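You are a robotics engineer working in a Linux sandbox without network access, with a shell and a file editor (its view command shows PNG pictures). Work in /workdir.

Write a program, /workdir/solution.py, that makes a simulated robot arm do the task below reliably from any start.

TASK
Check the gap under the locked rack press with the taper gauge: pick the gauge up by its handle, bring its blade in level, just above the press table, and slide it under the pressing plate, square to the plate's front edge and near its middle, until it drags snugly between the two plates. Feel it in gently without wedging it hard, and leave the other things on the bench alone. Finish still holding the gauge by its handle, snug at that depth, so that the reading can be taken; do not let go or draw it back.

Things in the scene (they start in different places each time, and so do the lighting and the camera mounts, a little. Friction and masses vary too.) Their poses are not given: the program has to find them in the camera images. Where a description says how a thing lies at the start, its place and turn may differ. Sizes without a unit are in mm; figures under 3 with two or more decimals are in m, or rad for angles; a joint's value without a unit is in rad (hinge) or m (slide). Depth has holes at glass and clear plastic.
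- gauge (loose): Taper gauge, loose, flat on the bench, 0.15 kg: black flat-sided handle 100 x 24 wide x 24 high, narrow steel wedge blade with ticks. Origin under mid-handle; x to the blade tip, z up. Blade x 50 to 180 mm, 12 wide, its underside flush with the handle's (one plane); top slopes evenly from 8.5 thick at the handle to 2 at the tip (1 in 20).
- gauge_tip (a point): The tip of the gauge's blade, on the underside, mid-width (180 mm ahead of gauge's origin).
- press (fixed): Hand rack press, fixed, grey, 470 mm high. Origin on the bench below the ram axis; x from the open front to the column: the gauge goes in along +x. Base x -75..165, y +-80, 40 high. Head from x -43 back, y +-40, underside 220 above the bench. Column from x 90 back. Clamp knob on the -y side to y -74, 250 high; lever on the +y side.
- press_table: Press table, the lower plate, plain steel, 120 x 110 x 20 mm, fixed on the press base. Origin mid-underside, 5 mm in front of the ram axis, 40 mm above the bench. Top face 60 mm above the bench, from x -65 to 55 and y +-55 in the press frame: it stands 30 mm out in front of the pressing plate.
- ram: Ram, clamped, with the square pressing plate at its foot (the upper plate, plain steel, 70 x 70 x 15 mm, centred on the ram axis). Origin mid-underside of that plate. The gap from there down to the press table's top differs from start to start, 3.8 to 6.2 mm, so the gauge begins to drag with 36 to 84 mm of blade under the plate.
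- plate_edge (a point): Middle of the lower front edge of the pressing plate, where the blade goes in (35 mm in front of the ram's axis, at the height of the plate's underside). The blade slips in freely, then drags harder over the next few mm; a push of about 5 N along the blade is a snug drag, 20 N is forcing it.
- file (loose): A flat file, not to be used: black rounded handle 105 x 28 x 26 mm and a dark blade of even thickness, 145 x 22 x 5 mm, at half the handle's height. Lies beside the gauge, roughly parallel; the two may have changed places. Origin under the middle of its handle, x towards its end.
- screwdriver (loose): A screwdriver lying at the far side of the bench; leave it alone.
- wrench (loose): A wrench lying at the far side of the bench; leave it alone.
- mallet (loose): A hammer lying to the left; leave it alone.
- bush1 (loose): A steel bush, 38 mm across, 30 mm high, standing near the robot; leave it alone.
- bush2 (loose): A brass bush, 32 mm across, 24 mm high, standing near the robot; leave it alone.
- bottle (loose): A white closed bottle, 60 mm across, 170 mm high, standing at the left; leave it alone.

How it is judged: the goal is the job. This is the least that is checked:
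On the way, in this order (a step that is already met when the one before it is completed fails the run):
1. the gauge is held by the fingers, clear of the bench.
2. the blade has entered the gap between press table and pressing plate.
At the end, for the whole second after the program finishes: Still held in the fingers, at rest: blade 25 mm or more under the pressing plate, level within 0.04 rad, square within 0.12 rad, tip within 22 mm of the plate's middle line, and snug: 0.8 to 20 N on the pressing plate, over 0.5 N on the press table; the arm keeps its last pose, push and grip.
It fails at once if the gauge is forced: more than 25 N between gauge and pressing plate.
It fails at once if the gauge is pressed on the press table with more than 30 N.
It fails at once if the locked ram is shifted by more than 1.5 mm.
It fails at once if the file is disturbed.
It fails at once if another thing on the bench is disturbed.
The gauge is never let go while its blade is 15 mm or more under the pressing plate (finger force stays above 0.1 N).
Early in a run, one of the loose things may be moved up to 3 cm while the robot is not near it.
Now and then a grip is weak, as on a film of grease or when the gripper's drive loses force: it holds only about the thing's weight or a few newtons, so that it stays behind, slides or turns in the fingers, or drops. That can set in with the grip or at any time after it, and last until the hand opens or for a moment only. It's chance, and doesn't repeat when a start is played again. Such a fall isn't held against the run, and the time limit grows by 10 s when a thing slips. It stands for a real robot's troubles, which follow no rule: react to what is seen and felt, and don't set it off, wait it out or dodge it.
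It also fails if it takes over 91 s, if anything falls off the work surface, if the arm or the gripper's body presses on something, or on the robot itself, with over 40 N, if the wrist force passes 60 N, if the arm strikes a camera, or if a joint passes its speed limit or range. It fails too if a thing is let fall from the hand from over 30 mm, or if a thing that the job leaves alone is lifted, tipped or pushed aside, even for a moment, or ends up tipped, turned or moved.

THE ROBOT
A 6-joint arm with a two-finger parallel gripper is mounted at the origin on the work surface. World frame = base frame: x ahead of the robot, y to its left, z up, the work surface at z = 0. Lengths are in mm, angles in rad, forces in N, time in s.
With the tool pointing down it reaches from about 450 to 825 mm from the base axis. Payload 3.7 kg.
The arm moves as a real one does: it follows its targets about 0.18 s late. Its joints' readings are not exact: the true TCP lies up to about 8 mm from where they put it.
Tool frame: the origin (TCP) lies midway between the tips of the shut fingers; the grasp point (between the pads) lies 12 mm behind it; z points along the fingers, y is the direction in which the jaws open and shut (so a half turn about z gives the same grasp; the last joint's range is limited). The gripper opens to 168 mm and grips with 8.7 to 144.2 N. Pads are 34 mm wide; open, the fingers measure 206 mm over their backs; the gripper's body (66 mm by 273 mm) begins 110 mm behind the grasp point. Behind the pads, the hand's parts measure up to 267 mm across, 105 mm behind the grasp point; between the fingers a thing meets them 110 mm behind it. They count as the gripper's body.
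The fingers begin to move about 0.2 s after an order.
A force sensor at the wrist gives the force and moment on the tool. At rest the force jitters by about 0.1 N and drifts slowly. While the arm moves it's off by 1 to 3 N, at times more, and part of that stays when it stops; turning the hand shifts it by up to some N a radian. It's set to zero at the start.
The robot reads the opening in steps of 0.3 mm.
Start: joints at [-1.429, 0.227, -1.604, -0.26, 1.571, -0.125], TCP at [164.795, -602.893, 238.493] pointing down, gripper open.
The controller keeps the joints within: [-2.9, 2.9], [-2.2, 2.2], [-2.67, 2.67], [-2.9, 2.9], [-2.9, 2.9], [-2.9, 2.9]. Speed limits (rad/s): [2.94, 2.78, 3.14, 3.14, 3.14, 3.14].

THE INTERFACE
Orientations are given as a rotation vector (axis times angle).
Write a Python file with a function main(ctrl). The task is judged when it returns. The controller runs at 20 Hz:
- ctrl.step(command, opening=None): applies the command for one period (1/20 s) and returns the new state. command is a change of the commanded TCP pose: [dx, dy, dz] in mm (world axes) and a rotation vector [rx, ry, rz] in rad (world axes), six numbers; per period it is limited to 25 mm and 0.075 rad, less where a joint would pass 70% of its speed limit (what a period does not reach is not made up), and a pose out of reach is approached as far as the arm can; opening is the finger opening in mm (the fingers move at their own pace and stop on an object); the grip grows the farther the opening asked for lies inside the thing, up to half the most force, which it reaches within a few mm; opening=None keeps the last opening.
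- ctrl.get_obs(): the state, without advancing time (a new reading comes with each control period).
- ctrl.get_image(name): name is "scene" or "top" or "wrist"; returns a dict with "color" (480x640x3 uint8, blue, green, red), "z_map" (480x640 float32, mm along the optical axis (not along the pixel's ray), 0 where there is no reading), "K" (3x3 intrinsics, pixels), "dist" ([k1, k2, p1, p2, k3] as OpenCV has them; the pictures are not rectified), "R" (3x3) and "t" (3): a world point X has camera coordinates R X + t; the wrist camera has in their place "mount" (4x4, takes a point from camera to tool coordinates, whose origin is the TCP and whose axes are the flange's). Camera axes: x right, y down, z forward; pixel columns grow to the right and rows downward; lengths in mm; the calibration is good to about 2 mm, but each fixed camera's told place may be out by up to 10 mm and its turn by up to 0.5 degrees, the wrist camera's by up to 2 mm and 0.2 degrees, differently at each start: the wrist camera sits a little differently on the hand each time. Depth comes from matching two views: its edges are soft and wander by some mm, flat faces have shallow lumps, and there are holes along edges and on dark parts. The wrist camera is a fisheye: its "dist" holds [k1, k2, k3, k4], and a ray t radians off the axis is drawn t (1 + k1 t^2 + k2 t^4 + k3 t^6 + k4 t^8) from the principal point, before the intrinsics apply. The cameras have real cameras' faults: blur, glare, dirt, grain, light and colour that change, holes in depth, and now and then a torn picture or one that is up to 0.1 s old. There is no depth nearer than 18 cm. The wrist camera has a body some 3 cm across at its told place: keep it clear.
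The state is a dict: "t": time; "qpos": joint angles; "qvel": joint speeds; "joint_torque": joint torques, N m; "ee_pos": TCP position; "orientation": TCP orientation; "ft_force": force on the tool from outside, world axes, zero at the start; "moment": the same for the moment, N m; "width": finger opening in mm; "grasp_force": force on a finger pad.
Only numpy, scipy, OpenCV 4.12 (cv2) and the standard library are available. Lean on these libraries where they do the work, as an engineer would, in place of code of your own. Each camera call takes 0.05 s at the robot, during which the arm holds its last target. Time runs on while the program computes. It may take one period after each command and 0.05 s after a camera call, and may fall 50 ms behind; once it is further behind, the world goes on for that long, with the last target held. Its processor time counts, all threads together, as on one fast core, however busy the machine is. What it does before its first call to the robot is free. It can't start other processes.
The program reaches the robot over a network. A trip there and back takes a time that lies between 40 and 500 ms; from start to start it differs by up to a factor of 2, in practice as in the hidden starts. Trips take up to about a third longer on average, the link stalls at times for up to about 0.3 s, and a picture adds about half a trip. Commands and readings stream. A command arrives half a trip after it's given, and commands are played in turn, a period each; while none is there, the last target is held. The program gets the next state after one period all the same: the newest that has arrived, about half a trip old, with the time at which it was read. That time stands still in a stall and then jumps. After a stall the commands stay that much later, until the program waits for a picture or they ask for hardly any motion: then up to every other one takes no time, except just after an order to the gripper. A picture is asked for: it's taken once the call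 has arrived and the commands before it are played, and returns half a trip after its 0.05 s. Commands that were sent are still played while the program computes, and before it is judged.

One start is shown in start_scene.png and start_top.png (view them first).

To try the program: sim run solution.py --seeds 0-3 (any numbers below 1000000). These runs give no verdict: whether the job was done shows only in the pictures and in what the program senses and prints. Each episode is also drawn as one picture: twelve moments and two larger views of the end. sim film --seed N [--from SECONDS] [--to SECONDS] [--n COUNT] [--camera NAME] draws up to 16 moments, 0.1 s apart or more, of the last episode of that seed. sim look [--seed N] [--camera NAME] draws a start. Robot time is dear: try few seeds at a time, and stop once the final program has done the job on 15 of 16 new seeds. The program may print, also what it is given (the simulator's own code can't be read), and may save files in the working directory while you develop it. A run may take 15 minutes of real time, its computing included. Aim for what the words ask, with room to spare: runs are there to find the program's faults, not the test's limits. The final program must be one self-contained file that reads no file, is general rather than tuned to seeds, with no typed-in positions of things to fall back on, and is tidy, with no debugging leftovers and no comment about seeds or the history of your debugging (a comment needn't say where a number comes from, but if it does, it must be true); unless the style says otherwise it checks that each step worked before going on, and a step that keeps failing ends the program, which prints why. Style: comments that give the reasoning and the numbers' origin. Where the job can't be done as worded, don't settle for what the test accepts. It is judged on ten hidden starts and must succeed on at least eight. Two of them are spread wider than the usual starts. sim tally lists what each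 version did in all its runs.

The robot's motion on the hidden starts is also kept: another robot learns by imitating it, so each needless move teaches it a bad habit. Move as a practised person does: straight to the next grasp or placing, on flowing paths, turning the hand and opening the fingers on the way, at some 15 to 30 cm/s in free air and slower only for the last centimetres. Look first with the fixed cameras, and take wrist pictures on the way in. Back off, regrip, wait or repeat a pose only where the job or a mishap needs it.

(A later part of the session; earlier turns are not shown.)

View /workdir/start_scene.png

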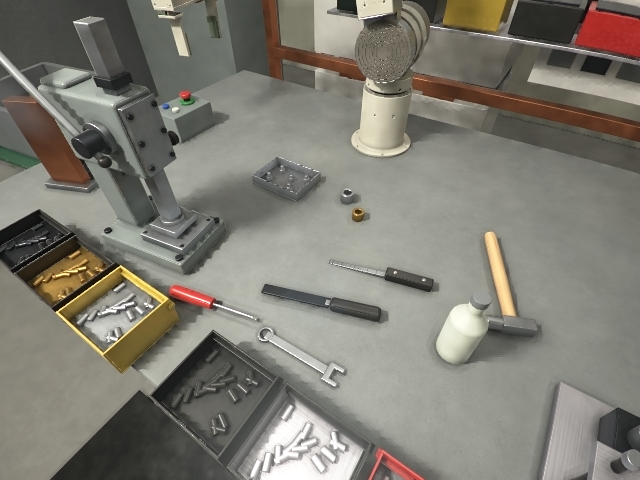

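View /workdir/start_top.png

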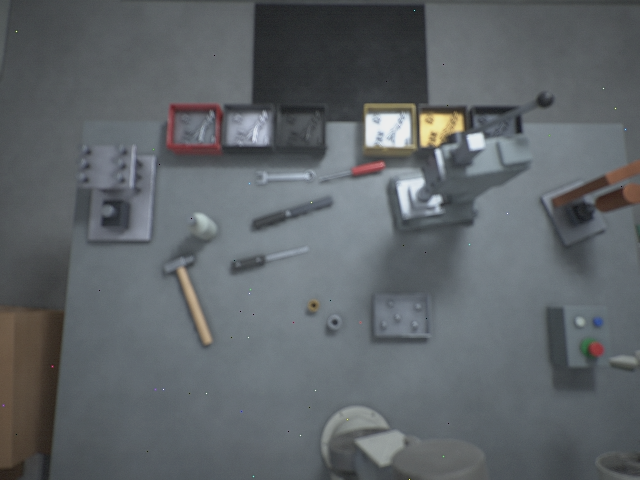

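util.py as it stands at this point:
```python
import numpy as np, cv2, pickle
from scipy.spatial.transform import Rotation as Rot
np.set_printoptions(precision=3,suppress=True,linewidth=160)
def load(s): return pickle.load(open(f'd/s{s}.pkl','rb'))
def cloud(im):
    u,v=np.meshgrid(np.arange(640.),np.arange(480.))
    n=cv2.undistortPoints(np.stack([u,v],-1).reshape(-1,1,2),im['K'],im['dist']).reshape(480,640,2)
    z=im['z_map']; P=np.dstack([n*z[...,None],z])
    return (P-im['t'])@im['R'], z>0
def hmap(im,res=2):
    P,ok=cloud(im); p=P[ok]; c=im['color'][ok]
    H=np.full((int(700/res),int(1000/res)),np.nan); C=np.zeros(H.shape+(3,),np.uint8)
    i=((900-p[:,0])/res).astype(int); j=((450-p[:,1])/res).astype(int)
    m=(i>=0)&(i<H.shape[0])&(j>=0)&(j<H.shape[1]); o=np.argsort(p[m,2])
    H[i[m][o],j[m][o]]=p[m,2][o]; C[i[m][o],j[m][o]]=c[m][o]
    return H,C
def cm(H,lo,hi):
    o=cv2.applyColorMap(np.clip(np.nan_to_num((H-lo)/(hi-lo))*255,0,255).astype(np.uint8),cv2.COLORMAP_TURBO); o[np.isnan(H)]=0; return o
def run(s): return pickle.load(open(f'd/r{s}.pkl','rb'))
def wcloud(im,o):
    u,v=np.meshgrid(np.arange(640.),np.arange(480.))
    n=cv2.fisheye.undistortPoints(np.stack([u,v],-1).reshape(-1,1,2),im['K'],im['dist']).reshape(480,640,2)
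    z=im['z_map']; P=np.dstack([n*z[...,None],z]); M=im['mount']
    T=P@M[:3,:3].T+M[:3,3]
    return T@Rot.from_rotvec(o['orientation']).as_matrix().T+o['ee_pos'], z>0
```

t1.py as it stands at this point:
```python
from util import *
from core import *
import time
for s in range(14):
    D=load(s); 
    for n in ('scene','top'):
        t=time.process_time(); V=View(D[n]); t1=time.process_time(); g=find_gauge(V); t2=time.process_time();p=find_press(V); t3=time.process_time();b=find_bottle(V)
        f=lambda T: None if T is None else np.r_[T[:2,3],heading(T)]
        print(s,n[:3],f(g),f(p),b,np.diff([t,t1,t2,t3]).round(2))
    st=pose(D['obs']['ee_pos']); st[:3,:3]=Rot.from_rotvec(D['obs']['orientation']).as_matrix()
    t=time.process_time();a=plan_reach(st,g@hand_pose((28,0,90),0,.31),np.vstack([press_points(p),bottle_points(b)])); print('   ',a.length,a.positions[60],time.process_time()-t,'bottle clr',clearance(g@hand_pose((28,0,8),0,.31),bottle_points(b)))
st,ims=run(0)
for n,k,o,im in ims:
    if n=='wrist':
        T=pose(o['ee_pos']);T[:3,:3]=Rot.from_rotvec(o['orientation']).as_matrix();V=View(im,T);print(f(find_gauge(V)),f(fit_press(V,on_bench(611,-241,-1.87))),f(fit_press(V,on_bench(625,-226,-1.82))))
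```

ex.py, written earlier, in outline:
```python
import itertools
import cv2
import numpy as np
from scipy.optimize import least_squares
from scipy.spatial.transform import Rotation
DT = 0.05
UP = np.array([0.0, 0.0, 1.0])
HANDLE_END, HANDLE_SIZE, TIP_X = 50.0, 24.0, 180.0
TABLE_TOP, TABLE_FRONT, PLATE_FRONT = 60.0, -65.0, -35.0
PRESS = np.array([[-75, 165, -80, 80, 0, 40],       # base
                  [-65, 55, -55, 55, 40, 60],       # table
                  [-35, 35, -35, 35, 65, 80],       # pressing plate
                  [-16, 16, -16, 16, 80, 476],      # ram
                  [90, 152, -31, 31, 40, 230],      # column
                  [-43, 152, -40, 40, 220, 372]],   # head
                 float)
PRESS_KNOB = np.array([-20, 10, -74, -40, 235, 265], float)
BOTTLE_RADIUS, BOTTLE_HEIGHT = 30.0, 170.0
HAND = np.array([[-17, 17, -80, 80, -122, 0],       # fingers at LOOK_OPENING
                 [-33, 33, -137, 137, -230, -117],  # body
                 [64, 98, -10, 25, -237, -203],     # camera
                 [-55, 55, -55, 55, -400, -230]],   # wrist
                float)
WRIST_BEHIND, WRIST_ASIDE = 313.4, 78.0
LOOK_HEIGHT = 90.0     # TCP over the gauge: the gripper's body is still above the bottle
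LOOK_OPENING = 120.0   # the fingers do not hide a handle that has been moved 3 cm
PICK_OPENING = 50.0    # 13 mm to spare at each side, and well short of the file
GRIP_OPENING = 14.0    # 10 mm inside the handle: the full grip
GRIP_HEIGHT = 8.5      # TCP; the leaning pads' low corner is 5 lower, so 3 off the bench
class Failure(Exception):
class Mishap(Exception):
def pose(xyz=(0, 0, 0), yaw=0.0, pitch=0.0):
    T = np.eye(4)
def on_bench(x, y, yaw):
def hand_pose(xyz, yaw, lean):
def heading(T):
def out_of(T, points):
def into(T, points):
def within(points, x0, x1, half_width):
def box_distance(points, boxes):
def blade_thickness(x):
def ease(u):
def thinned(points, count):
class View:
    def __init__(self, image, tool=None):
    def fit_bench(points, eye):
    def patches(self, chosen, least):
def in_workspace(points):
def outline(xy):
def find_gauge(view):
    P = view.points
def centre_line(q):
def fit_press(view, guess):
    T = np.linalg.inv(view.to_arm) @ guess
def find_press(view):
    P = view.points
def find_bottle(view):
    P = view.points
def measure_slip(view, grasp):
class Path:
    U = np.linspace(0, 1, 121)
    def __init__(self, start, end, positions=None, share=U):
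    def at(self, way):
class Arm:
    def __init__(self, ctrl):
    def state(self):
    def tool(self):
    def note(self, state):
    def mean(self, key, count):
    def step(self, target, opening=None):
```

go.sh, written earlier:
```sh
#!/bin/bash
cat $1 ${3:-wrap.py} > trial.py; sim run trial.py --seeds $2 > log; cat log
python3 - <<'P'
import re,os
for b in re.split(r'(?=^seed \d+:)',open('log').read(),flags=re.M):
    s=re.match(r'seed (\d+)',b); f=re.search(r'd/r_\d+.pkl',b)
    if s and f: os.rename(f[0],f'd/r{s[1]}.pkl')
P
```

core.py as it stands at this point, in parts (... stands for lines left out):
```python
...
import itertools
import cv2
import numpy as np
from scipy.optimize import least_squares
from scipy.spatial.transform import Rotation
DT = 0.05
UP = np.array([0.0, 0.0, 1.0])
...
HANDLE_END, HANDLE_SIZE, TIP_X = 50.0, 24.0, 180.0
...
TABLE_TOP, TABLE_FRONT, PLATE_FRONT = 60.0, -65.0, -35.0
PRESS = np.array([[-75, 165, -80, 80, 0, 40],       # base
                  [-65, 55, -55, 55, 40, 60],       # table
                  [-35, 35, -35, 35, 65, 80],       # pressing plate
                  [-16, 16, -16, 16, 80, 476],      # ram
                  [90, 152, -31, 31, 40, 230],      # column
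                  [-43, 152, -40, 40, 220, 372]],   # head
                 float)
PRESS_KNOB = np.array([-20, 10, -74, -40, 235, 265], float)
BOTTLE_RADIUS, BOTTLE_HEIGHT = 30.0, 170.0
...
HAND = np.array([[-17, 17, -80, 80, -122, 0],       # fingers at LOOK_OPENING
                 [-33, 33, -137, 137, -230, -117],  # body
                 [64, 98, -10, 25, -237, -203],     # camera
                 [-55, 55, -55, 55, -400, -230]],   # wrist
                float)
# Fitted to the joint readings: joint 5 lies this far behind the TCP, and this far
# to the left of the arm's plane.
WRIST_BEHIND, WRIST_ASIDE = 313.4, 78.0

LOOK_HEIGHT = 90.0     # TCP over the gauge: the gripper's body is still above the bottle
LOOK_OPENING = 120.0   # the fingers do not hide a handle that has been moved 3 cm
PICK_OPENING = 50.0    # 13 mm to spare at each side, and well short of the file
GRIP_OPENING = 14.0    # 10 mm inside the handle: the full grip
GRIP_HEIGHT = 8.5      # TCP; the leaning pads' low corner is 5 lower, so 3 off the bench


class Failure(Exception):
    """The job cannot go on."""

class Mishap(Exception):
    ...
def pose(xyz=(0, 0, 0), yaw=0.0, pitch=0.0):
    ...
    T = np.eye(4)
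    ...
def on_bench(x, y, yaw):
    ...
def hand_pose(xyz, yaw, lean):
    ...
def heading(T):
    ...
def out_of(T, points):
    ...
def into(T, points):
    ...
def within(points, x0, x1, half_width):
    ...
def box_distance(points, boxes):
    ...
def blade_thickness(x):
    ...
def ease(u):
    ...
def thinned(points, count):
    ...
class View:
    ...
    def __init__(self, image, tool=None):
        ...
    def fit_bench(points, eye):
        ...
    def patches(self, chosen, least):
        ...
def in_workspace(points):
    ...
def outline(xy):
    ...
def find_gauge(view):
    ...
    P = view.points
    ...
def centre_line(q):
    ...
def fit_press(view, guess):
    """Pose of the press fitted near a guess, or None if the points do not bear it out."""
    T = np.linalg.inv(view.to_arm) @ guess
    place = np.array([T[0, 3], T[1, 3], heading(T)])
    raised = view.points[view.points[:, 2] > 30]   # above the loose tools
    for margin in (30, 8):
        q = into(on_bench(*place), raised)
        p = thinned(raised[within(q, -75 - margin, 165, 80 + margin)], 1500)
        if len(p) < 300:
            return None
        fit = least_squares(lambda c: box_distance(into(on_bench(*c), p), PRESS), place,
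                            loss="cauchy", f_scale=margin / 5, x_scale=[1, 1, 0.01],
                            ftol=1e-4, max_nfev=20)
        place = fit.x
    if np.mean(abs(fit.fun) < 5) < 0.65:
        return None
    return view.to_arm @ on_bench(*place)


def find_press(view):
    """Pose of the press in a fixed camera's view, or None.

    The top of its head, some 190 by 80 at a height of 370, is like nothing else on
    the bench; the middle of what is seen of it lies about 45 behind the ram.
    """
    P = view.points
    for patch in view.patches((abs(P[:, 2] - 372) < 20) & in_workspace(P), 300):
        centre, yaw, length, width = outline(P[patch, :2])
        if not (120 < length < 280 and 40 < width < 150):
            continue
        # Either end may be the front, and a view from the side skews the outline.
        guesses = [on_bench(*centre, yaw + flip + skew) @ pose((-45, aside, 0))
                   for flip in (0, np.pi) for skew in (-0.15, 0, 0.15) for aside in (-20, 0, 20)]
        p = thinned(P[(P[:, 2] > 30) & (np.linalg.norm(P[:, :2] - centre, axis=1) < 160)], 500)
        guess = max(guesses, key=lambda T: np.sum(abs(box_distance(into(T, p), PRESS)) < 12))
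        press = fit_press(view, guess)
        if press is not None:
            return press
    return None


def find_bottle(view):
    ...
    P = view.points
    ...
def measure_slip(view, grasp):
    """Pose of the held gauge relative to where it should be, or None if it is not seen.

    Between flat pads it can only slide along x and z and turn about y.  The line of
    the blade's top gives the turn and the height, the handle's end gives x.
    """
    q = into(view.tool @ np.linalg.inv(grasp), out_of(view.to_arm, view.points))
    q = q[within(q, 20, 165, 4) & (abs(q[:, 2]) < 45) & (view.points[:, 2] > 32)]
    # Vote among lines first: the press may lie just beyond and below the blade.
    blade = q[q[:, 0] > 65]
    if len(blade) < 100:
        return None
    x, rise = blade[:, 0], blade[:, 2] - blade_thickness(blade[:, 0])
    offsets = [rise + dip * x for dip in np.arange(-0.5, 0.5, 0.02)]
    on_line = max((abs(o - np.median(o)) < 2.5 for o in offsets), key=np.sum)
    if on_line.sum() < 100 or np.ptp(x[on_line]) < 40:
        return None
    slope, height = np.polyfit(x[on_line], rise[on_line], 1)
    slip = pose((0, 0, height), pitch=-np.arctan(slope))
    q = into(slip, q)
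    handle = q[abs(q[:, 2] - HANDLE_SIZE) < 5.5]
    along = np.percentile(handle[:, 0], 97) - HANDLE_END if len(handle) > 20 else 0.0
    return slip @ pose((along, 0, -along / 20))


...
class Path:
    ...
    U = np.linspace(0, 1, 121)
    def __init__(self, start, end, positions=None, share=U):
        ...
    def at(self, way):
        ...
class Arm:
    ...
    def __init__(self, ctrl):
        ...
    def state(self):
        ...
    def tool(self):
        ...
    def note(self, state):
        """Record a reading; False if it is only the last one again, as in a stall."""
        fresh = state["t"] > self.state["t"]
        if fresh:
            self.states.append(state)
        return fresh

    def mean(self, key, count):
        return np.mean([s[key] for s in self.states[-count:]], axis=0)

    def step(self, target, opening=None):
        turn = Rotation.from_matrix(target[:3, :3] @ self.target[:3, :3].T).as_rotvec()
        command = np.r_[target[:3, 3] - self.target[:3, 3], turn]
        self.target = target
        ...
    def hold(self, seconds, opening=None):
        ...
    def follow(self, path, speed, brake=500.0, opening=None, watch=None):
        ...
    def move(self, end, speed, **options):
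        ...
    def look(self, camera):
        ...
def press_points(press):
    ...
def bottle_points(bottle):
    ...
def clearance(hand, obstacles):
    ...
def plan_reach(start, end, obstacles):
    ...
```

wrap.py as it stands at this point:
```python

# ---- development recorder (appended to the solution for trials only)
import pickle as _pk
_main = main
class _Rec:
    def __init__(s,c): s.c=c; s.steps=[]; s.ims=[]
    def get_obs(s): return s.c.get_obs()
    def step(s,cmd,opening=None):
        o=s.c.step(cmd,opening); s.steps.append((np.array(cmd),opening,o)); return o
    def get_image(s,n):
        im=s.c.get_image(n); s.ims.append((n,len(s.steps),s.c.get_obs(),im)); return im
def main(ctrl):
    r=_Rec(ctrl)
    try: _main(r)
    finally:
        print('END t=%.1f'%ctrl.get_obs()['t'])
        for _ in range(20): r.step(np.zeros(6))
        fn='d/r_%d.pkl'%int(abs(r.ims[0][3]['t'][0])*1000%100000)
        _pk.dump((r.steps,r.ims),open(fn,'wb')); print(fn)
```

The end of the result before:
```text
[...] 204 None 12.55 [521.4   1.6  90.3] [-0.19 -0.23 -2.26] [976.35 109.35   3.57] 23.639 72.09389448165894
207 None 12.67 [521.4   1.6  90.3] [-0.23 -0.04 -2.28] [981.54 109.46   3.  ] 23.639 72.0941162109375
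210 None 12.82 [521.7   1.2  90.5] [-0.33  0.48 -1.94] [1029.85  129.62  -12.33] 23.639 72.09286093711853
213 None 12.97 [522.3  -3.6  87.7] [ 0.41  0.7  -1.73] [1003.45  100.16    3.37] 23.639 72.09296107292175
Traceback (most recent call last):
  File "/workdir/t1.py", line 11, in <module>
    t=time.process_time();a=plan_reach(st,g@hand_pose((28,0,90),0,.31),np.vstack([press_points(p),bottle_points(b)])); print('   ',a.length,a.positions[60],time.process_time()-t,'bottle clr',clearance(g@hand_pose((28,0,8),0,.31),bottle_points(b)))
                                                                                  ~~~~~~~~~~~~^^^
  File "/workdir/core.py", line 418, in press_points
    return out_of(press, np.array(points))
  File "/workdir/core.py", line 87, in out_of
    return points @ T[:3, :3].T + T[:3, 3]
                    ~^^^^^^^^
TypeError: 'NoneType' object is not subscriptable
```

```bash
cd /workdir; sed 's/^    if np.mean(abs(fit.fun) < 5) < 0.65:/    print("   ",T[:2,3],round(heading(T),2),place,np.mean(abs(fit.fun) < 5).round(2),fit.nfev)\n&/' core.py > cdbg.py; python3 - <<'E'
from util import *
from cdbg import *
for s in range(14):
    for n in ('scene','top'):
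        print(s,n,end=''); find_press(View(load(s)[n]))
E
```

```text
0 scene    [ 600.095 -215.475] -1.7 [ 614.462 -212.86    -1.852] 0.51 4
0 top    [ 600.975 -254.934] -1.85 [ 617.651 -241.869   -1.874] 0.79 3
1 scene    [ 650.128 -160.396] -1.32 [ 646.316 -162.861   -1.304] 0.83 3
1 top    [ 635.37  -169.655] -1.27 [ 641.111 -154.618   -1.299] 0.73 4
2 scene    [ 589.369 -126.68 ] -1.7 [ 595.131 -145.803   -1.813] 0.79 3
2 top    [ 589.779 -164.421] -1.78 [ 605.03  -148.842   -1.812] 0.77 3
3 scene    [ 536.121 -219.987] -1.51 [ 533.689 -224.084   -1.517] 0.82 3
3 top    [ 523.619 -244.175] -1.37 [ 537.23  -228.572   -1.532] 0.69 4
4 scene    [ 573.529 -176.435] -1.84 [ 571.753 -199.678   -1.813] 0.8 4
4 top    [ 532.583 -303.822] 1.34 [ 539.571 -308.365    1.32 ] 0.61 4
5 scene    [678.148 -84.567] -1.46 [671.59  -96.523  -1.691] 0.8 4
5 top    [ 651.567 -111.751] -1.68 [664.147 -97.326  -1.695] 0.78 4
6 scene    [ 564.765 -246.833] -1.62 [ 563.08  -254.042   -1.641] 0.81 3
6 top    [ 546.791 -265.823] -1.62 [ 556.827 -249.879   -1.644] 0.71 3
7 scene    [ 633.221 -163.37 ] -1.77 [ 633.02  -185.151   -1.736] 0.8 3
7 top    [ 617.414 -203.824] -1.69 [ 631.551 -189.501   -1.733] 0.78 3
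8 scene    [553.268 -77.412] -1.41 [547.814 -78.684  -1.397] 0.83 4
8 top    [ 549.884 -103.357] -1.54 [546.097 -86.081  -1.398] 0.68 4
9 scene    [ 657.764 -178.838] -1.39 [ 655.635 -182.145   -1.404] 0.79 4
9 top    [ 663.069 -192.514] -1.37 [ 670.743 -176.679   -1.395] 0.71 3
10 scene    [ 634.386 -206.044] -1.78 [ 641.619 -202.197   -1.786] 0.49 4
10 top    [ 625.09  -260.028] -1.76 [ 639.91  -247.206   -1.783] 0.77 4
11 scene    [ 581.489 -139.932] -1.71 [ 586.765 -164.423   -1.846] 0.79 4
11 top    [ 567.986 -176.406] -1.8 [ 584.191 -161.581   -1.853] 0.75 3
12 scene    [ 637.099 -116.371] -1.66 [ 643.032 -134.654   -1.761] 0.78 3
12 top    [ 627.123 -153.21 ] -1.72 [ 640.955 -139.21    -1.758] 0.75 3
13 scene    [641.571 -66.787] -1.63 [647.982 -79.995  -1.712] 0.8 4
13 top    [643.625 -94.456] -1.68 [656.585 -77.035  -1.705] 0.76 4
```

```bash
cd /workdir; python3 - <<'E'
s=open('core.py').read()
a=s.index("        # Either end may be the front"); b=s.index("        if press is not None:\n            return press")
s=s[:a]+'''        # Either end may be the front, and a view from the side skews the outline.
        guesses = [on_bench(*centre, yaw + flip + skew) @ pose((-behind, aside, 0))
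                   for flip, skew, behind, aside in itertools.product(
                       (0, np.pi), (-0.15, 0, 0.15), (30, 45, 60), (-20, 0, 20))]
        p = thinned(P[np.linalg.norm(P[:, :2] - centre, axis=1) < 180], 700)
        press = fit_press(view, max(guesses, key=lambda T: press_support(into(T, p))))
'''+s[b:]
s=s.replace('''def find_press(view):''','''def press_support(q):
    """Points on the press's faces speak for a pose, bare bench under its base against it."""
    low = q[:, 2] < 15
    return np.sum(abs(box_distance(q[~low], PRESS)) < 10) - np.sum(within(q[low], -65, 155, 70))


def find_press(view):''').replace("the middle of what is seen of it lies about 45 behind the ram.","the middle of what is seen of it lies 30 to 60 behind the ram.").replace("< 5) < 0.65","< 5) < 0.6")
s=s.replace("handle = q[abs(q[:, 2] - HANDLE_SIZE) < 5.5]","handle = q[(abs(q[:, 2] - HANDLE_SIZE) < 4) & (q[:, 0] < 80)]")
s=s.replace("GRIP_OPENING = 14.0    # 10 mm inside the handle: the full grip","GRIP_OPENING = 5.0     # far inside the handle: the full grip")
open('core.py','w').write(s)
E
cat > job.py <<'E'


def choose_grasp(gauge, bottle):
    """The hand's pose in the gauge's frame.

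    The pads go on the front of the handle, near the centre of mass.  An upright hand
    would there run its camera into the press's head at full depth; leaning back by
    0.33 keeps it 20 mm off.  A bottle close behind the handle asks for less lean, and
    then for a slight twist, which the closing jaws take out again.
    """
    obstacles = bottle_points(bottle)
    options = []
    for twist in (0, 0.07, -0.07, 0.14, -0.14, 0.21, -0.21):
        for along, lean in ((32, 0.33), (35, 0.28)):
            grasp = hand_pose((along, 0, GRIP_HEIGHT), twist, lean)
            if abs(last_joint(gauge @ grasp)) < 2.86:   # its range is 2.9
                options.append((min(clearance(gauge @ grasp, obstacles), 12), grasp))
    if not options:
        raise Failure("the gauge is turned beyond the range of the last joint")
    room, grasp = max(options, key=lambda option: option[0])
    if room < 2:
        raise Failure("the bottle leaves the hand no room at the gauge")
    return grasp


def last_joint(hand):
    """Angle of joint 6: from the tool's y axis to the common axis of joints 2 to 4."""
    x, y, _ = hand[:3, 3] - WRIST_BEHIND * hand[:3, 2]
    swing = np.arctan2(y, x) - np.arcsin(WRIST_ASIDE / np.hypot(x, y))
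    axis = np.array([np.sin(swing), -np.cos(swing), 0]) @ hand[:3, :3]
    return np.arctan2(axis[0], axis[1])


def raised(T, height):
    return pose(UP * height) @ T


def carry_path(start, end):
    """One curve, upright at its lower end: sideways only when 35 mm above that end."""
    rising = end[2, 3] > start[2, 3]
    u = Path.U if rising else 1 - Path.U
    across, up = ease((u - 0.18) / 0.82), 1 - (1 - np.minimum(u / 0.55, 1)) ** 2
    shares = np.c_[across, across, up] if rising else 1 - np.c_[across, across, up]
    return Path(start, end, start[:3, 3] + shares * (end - start)[:3, 3], shares[:, 0])


# ---------------------------------------------------------------- the job

class Job:
    def __init__(self, ctrl):
        self.arm = Arm(ctrl)
        self.gauge = None     # where it lies, or lay, on the bench
        self.press = None
        self.bottle = None
        self.grasp = None     # the hand's pose in the gauge's frame
        self.tare = None      # force and moment with the gauge hanging free

    def run(self):
        self.survey()
        self.reach()
        for tries_left in (2, 1, 0):
            try:
                self.pick()
                self.carry()
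                self.aim()
                self.land()
                self.slide()
                return self.confirm()
            except Mishap as mishap:
                print(f"Mishap: {mishap}")
                if not tries_left:
                    raise Failure("three tries went wrong") from mishap
                self.put_back()

    # -- finding and picking up

    def survey(self):
        """Rough places from both fixed cameras; their errors are independent, so average."""
        for _ in range(3):
            views = [self.arm.look("scene"), self.arm.look("top")]
            gauges, presses, bottles = ([found for found in map(find, views) if found is not None]
                                        for find in (find_gauge, find_press, find_bottle))
            if gauges and presses:
                self.gauge, self.press = blend(gauges), blend(presses)
                self.bottle = np.mean(bottles, axis=0) if bottles else None
                return
        raise Failure(f"the fixed cameras do not show the {'press' if gauges else 'gauge'}")

    def look_pose(self):
        return raised(self.gauge @ choose_grasp(self.gauge, None), LOOK_HEIGHT - GRIP_HEIGHT)

    def reach(self):
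        obstacles = np.vstack([press_points(self.press), bottle_points(self.bottle)])
        path = plan_reach(self.arm.target, self.look_pose(), obstacles)
        self.arm.follow(path, 290, opening=LOOK_OPENING)

    def wrist_view(self):
        self.arm.hold(0.25)   # the arm is 0.18 s late, and a picture may be 0.1 s old
        return self.arm.look("wrist")

    def sight_gauge(self):
        """Measure the gauge from above, going after it if it is not below the hand."""
        for search_camera in ("scene", "top", "scene", "top"):
            gauge = find_gauge(self.wrist_view())
            if gauge is None:
                gauge = find_gauge(self.arm.look(search_camera))
            elif np.linalg.norm((gauge - self.gauge)[:2, 3]) < 50:
                self.gauge = gauge
                return
            if gauge is not None:
                self.gauge = gauge
                self.reach()
        raise Failure("the gauge is not to be seen lying flat on the bench")

    def pick(self):
        arm = self.arm
        self.sight_gauge()
        grasp = choose_grasp(self.gauge, None)
        if clearance(self.gauge @ grasp, bottle_points(self.bottle)) < 45:
            # So near, it matters whether the bottle has been moved since the survey.
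            bottle = find_bottle(arm.look("scene"))
            self.bottle = self.bottle if bottle is None else bottle
            grasp = choose_grasp(self.gauge, self.bottle)
        arm.follow(carry_path(arm.target, self.gauge @ grasp), 150, brake=200, opening=PICK_OPENING)
        for _ in range(40):
            arm.step(arm.target, GRIP_OPENING)
            if self.gripped():
                break
        # The flat pads have squared and centred the handle; its pitch is the bench's.
        held = np.linalg.inv(self.gauge) @ arm.tool
        x, y = held[:2, 3]
        self.gauge = self.gauge @ on_bench(x, y, heading(held)) @ pose((-x, 0, 0))
        self.grasp = np.linalg.inv(self.gauge) @ arm.tool
        self.pick_pose = arm.target
        self.check_grip()

    def gripped(self):
        """The fingers are a handle's width apart and press with half the usual 72 N or more."""
        state = self.arm.state
        return abs(state["width"] - HANDLE_SIZE) < 2 and state["grasp_force"] > 36

    def check_grip(self):
        if not self.gripped():
            state = self.arm.state
            raise Mishap(f"poor grip: {state['width']:.1f} mm, {state['grasp_force']:.1f} N")

    # -- at the press

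    def hand_for(self, x, height):
        """Hand pose with the blade level and square, its tip at x, `height` over the table.

        The tilt of the press's frame is an error of the hand's angle and not of its
        course, so the tip moves level in the arm's frame.
        """
        T = self.press @ pose((WAIT_X - TIP_X, 0, TABLE_TOP)) @ self.grasp
        return pose(self.press[:3, 0] * [1, 1, 0] * (x - WAIT_X) + UP * height) @ T

    def tip(self, hand):
        """The inverse of `hand_for`: the tip's x and height for a pose of the hand."""
        tip = np.linalg.inv(self.grasp) @ [TIP_X, 0, 0, 1]
        shift = ((hand - self.hand_for(0, 0)) @ tip)[:3]
        return shift[:2] @ self.press[:2, 0], shift[2]

    def carry(self):
        path = carry_path(self.arm.target, self.hand_for(WAIT_X, WAIT_HEIGHT))
        self.arm.follow(path, 220, watch=self.check_grip)

    def aim(self):
        """One picture gives both the press and the gauge as it now sits in the fingers."""
        for _ in range(3):
            view = self.wrist_view()
            self.check_grip()
            press, slip = fit_press(view, self.press), measure_slip(view, self.grasp)
            if press is not None and slip is not None:
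                break
        if slip is None:
            raise Mishap("the blade is not where it should be in the hand")
        print("DBG slip", slip[:3, 3].round(2), -slip[2, 0].round(4))
        # The measurement is good to about 0.005 rad and 2 mm.
        if abs(slip[2, 0]) > 0.03 or abs(slip[:3, 3]).max() > 6:
            raise Mishap("the gauge has slipped in the fingers")
        if press is None:
            raise Failure("the wrist camera does not show the press")
        print("DBG press", (np.linalg.inv(self.press) @ press)[:3, 3].round(1), round(heading(press) - heading(self.press), 3))
        self.press, self.grasp = press, np.linalg.inv(slip) @ self.grasp

    def feel(self, count=3):
        """Push along the blade, lift from the table, and nose-up moment, less the tare."""
        force, moment = (self.arm.wrench(count) - self.tare) @ self.press[:3, :3]
        return -force[0], force[2], -moment[1]

    def land(self):
        """Come in just above the table's 30 mm ledge and sink until the tip brushes it."""
        arm = self.arm
        self.tare = arm.wrench(1)
        # The arm stands up to a millimetre or two off its target.
        sag = self.tip(arm.target)[1] - self.tip(arm.tool)[1]
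        x, height = TABLE_FRONT + 7, 3.0 + sag
        arm.move(self.hand_for(x, height), 80, brake=200)
        tared = False
        while height > sag - 5:
            # The touch is felt some 0.6 s late and builds up at 4 N/mm: 1.2 mm/s gives 3 N.
            height -= DT * (2.5 if height > sag + 0.8 else 1.2)
            x = min(x + DT * 5, PLATE_FRONT - 8)
            arm.step(self.hand_for(x, height))
            self.check_grip()
            if not tared and self.tip(arm.tool)[1] < 2.2:
                self.tare, tared = arm.wrench(5), True   # slow by now, and still free
            _, lift, moment = self.feel()
            if lift > 4 or tared and (lift > 1.2 or moment > 0.06):
                print("DBG touch", np.round(self.tip(arm.tool), 2), round(sag, 2), tared, round(arm.state["t"], 1))
                return
        raise Mishap("the blade does not meet the press table where it should")

    def slide(self):
        arm = self.arm
        x, height = self.tip(arm.target)
        speed, steady = 5.0, 0
        while steady < 20:
            push, lift, moment = self.feel()
            LOG.append([arm.state["t"], x, height, *self.tip(arm.tool), *self.feel(1)])
            depth = x - PLATE_FRONT
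            wanted = np.interp(depth, [22, 32], [20, CREEP]) * np.interp(push, [2.5, 4.5], [1, 0])
            speed = min(wanted, speed + DT * 40)
            steady = steady + 1 if speed < .5 else 0
            x += DT * speed
            height += DT * np.clip(0.15 * (lift - np.interp(push, [2.5, 4.5], [2.0, 1.0])), -1, 1)
            arm.step(self.hand_for(x, height))
            self.check_grip()
            if depth > 96:
                raise Mishap("no drag")

    def confirm(self):
        slip = measure_slip(self.arm.look("wrist"), self.grasp)
        print("DBG end", None if slip is None else (slip[:3, 3].round(2), -slip[2, 0].round(4)), np.round(self.feel(), 2), self.tip(self.arm.tool)[0] + 35)

    def put_back(self):
        raise Failure("todo")


def blend(poses):
    """Mean of two bench poses that agree, or else the first."""
    first, last = poses[0], poses[-1]
    gap = np.linalg.inv(first) @ last
    if np.linalg.norm(gap[:2, 3]) > 45 or abs(heading(gap)) > 0.3:
        return first
    return first @ on_bench(*gap[:2, 3] / 2, heading(gap) / 2)

WAIT_X, WAIT_HEIGHT, CREEP = -75.0, 20.0, 5.0
LOG = []
E
python3 - <<'E'
s=open('core.py').read()
s=s.replace('''    def mean(self, key, count):
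        return np.mean([s[key] for s in self.states[-count:]], axis=0)''','''    def wrench(self, count):
        """Force and moment as two rows, averaged over the last readings."""
        return np.mean([[s["ft_force"], s["moment"]] for s in self.states[-count:]], axis=0)''')
open('core.py','w').write(s)
s=open('wrap.py').read().replace("(r.steps,r.ims)","(r.steps,r.ims,globals().get('LOG'))");open('wrap.py','w').write(s)
E
OMP_NUM_THREADS=1 python3 t1.py | grep -E "None|13 "
cat core.py job.py > ex.py; python3 -c "
from util import *
from ex import *
st=run(3)[0]
for i in (0,50,130,300):
    o=st[i][2];T=pose(o['ee_pos']);T[:3,:3]=Rot.from_rotvec(o['orientation']).as_matrix();print(last_joint(T),o['qpos'][5])
" && ./go.sh ex.py 1-3
cat > plot.py <<'E'
import sys
from util import *
rows=[]
for s in sys.argv[1:]:
    L=np.array(run(s)[2]); I=np.full((330,900,3),255,np.uint8)
    if len(L):
      t=(L[:,0]-L[0,0])*45
      for v in range(-2,12): cv2.line(I,(0,270-v*24),(900,270-v*24),(0,0,0) if v%5==0 else (225,225,225),1)
      for v in range(20): cv2.line(I,(v*45,0),(v*45,330),(225,225,225),1)
      for y,c in ((L[:,5],(0,0,255)),(L[:,6],(255,0,0)),(-L[:,7]/.27,(0,160,255)),((L[:,1]+35)/10,(150,150,150)),((L[:,3]+35)/10,(0,0,0)),(L[:,2],(200,100,200)),(L[:,4],(0,160,0))):
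        cv2.polylines(I,[np.c_[t,270-y*24].astype(np.int32)],False,c,1,16)
    cv2.putText(I,s,(5,20),0,.7,0,2); rows.append(I)
if len(rows)%2: rows.append(rows[0]*0)
cv2.imwrite('m.png',np.vstack([np.hstack(rows[i:i+2]) for i in range(0,len(rows),2)]))
E
python3 plot.py 1 2 3
```

View /workdir/m.png

```text
    1040.9965752412656 [ 389.096 -139.229  163.79 ] 0.012371405000000113 bottle clr 105.8609442418481
13 sce [484.995 348.883  -1.271] [647.871 -80.218  -1.711] [620.662 475.648] [0.03 0.03 0.06]
13 top [490.162 349.131  -1.309] [656.595 -77.958  -1.706] [621.715 475.207] [0.03 0.03 0.06]
None [ 609.359 -239.12    -1.856] [ 609.376 -239.125   -1.856]
-0.12510036773476021 -0.1251003676237463
0.6329505629656451 0.6329482474237207
1.7395360316557302 1.7395311046531734
1.5097132972715235 1.5097072205061988
seed 1: stopped at 0.00 s: the program stopped with an error, or used up its computing time (0.0 s)
  peaks (forces smoothed over 0.04 s; joint_speed as a share of its limit): {'wrist_N': 0.0, 'joint_speed': 0.0}
  printed:
    Traceback (most recent call last):
      File "/workdir/trial.py", line 711, in <module>
        _main = main
                ^^^^
    NameError: name 'main' is not defined. Did you mean: 'min'?
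seed 2: stopped at 0.00 s: the program stopped with an error, or used up its computing time (0.0 s)
  peaks (forces smoothed over 0.04 s; joint_speed as a share of its limit): {'wrist_N': 0.0, 'joint_speed': 0.0}
  printed:
    Traceback (most recent call last):
      File "/workdir/trial.py", line 711, in <module>
        _main = main
                ^^^^
    NameError: name 'main' is not defined. Did you mean: 'min'?
seed 3: stopped at 0.00 s: the program stopped with an error, or used up its computing time (0.0 s)
  peaks (forces smoothed over 0.04 s; joint_speed as a share of its limit): {'wrist_N': 0.0, 'joint_speed': 0.0}
  printed:
    Traceback (most recent call last):
      File "/workdir/trial.py", line 711, in <module>
        _main = main
                ^^^^
    NameError: name 'main' is not defined. Did you mean: 'min'?
3 run
Traceback (most recent call last):
  File "/workdir/plot.py", line 5, in <module>
    L=np.array(run(s)[2]); I=np.full((330,900,3),255,np.uint8)
               ~~~^^^
  File "/workdir/util.py", line 19, in run
    def run(s): return pickle.load(open(f'd/r{s}.pkl','rb'))
                                   ~~~~^^^^^^^^^^^^^^^^^^^^
FileNotFoundError: [Errno 2] No such file or directory: 'd/r1.pkl'
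```

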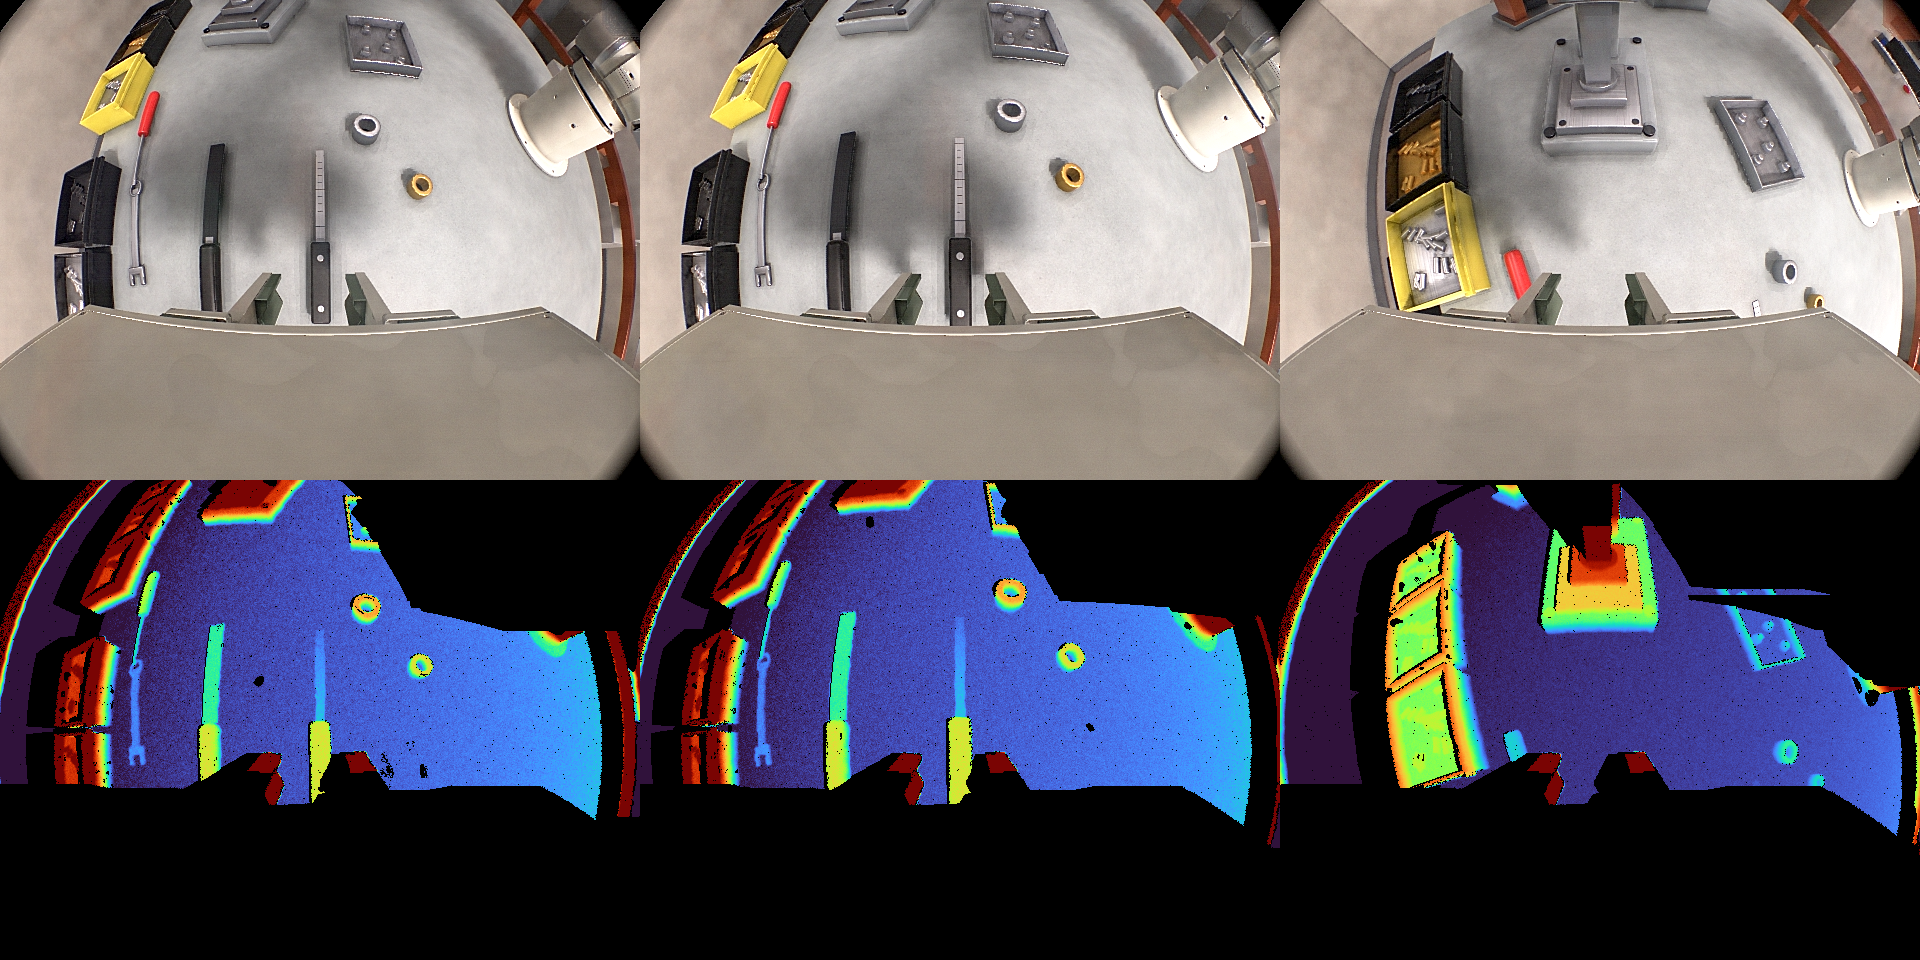

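```bash
cd /workdir; cat >> job.py <<'E'


def main(ctrl):
    try:
        Job(ctrl).run()
    except Failure as failure:
        print(f"Stopped: {failure}.")
E
cat core.py job.py > ex.py; ./go.sh ex.py 1-3; python3 plot.py 1 2 3
```

View /workdir/m.png

```text
seed 1: ran (23.87 s, 0.43 s of it while the program computed)
  peaks (forces smoothed over 0.04 s; joint_speed as a share of its limit): {'wrist_N': 8.95, 'joint_speed': 0.3}
  printed:
    DBG slip [1.09 0.   0.04] 0.0022
    DBG press [-2.6 -3.3 -7.2] -0.0
    DBG touch [-46.7   -0.53] -0.99 True 13.4
    DBG end (array([ 0.29,  0.  , -0.62]), np.float64(-0.0086)) [ 7.67  5.57 -1.32] 50.31808694906502
    END t=21.3
    d/r_3469.pkl
seed 2: ran (26.26 s, 0.55 s of it while the program computed)
  peaks (forces smoothed over 0.04 s; joint_speed as a share of its limit): {'wrist_N': 8.03, 'joint_speed': 0.34}
  printed:
    DBG slip [0.03 0.   0.62] -0.0002
    DBG press [ 0.4 -3.9 -7. ] -0.01
    DBG touch [-51.43  -0.22] -1.29 True 12.6
    DBG end (array([ 0.1 ,  0.  , -0.52]), np.float64(-0.0067)) [ 6.37  1.74 -1.65] 65.00261018880988
    END t=23.7
    d/r_55263.pkl
seed 3: ran (25.42 s, 0.48 s of it while the program computed)
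  peaks (forces smoothed over 0.04 s; joint_speed as a share of its limit): {'wrist_N': 14.87, 'joint_speed': 0.29}
  printed:
    DBG slip [2.05 0.   0.91] 0.0004
    DBG press [ 0.6 -7.  -6.2] -0.004
    DBG touch [-47.61  -0.38] -1.11 True 15.6
    DBG end (array([-0.64,  0.  , -0.41]), np.float64(-0.0083)) [11.5   8.56 -1.83] 40.62031060855416
    END t=22.6
    d/r_47185.pkl
seed 1 drawn, picture: /workdir/pics/film_22_1.png
seed 2 drawn, picture: /workdir/pics/film_22_2.png
seed 3 drawn, picture: /workdir/pics/film_22_3.png
3 run
```

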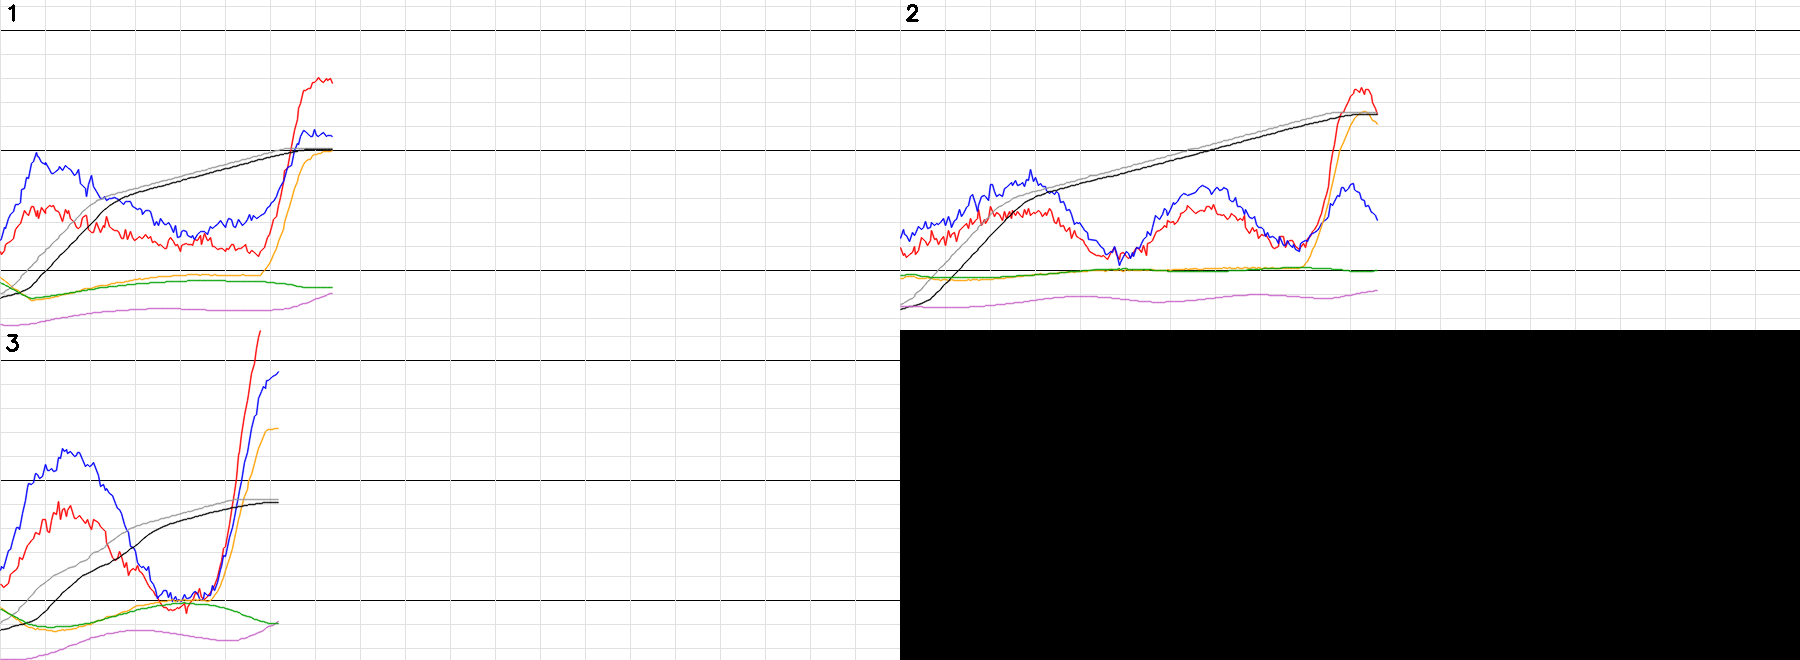

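```bash
cd /workdir; cat > t3.py <<'E'
import sys
from util import *
from ex import *
def tool(o):
    T=pose(o['ee_pos']);T[:3,:3]=Rot.from_rotvec(o['orientation']).as_matrix();return T
if __name__=='__main__':
  rows=[]
  for s in sys.argv[1:]:
    st,ims,L=run(s); L=np.array(L); p=find_press(View(ims[0][3]))
    w=[i for i in ims if i[0]=='wrist']; n,k,o,im=w[1]; V=View(im,tool(o)); p=fit_press(V,p); q=into(p,out_of(V.to_arm,V.points))
    x,y,z=q.T; r=np.maximum(abs(x),abs(y))
    a=z[(r>25)&(r<31)&(x<10)&(abs(z-80)<5)]; b=z[(r>40)&(x>-60)&(x<10)&(abs(y)<50)&(abs(z-60)<4)]
    print(s,len(a),len(b),np.median(a).round(2),np.median(b).round(2),'pred',((np.median(a)-np.median(b)-17)*20).round(1),'onset',(L[np.argmax(-L[:,7]/.27>.7),3]+35).round(1))
    H=np.full(V.valid.shape,np.nan);H[V.valid]=np.where(z>70,z-20,z)
    rows.append(cv2.resize(np.vstack([im['color'][40:300,220:420],cm(H,56,64)[40:200,90:290]]),None,fx=2.5,fy=2.5))
  cv2.imwrite('m.png',np.hstack(rows[:4]))
E
python3 t3.py 1 2 3
```

View /workdir/m.png

View /workdir/pics/film_22_2.png

```text
1 363 1341 79.39 59.8 pred 51.7 onset 47.6
2 364 1363 80.22 59.95 pred 65.3 onset 61.2
3 375 1360 78.96 59.92 pred 40.9 onset 37.4
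```

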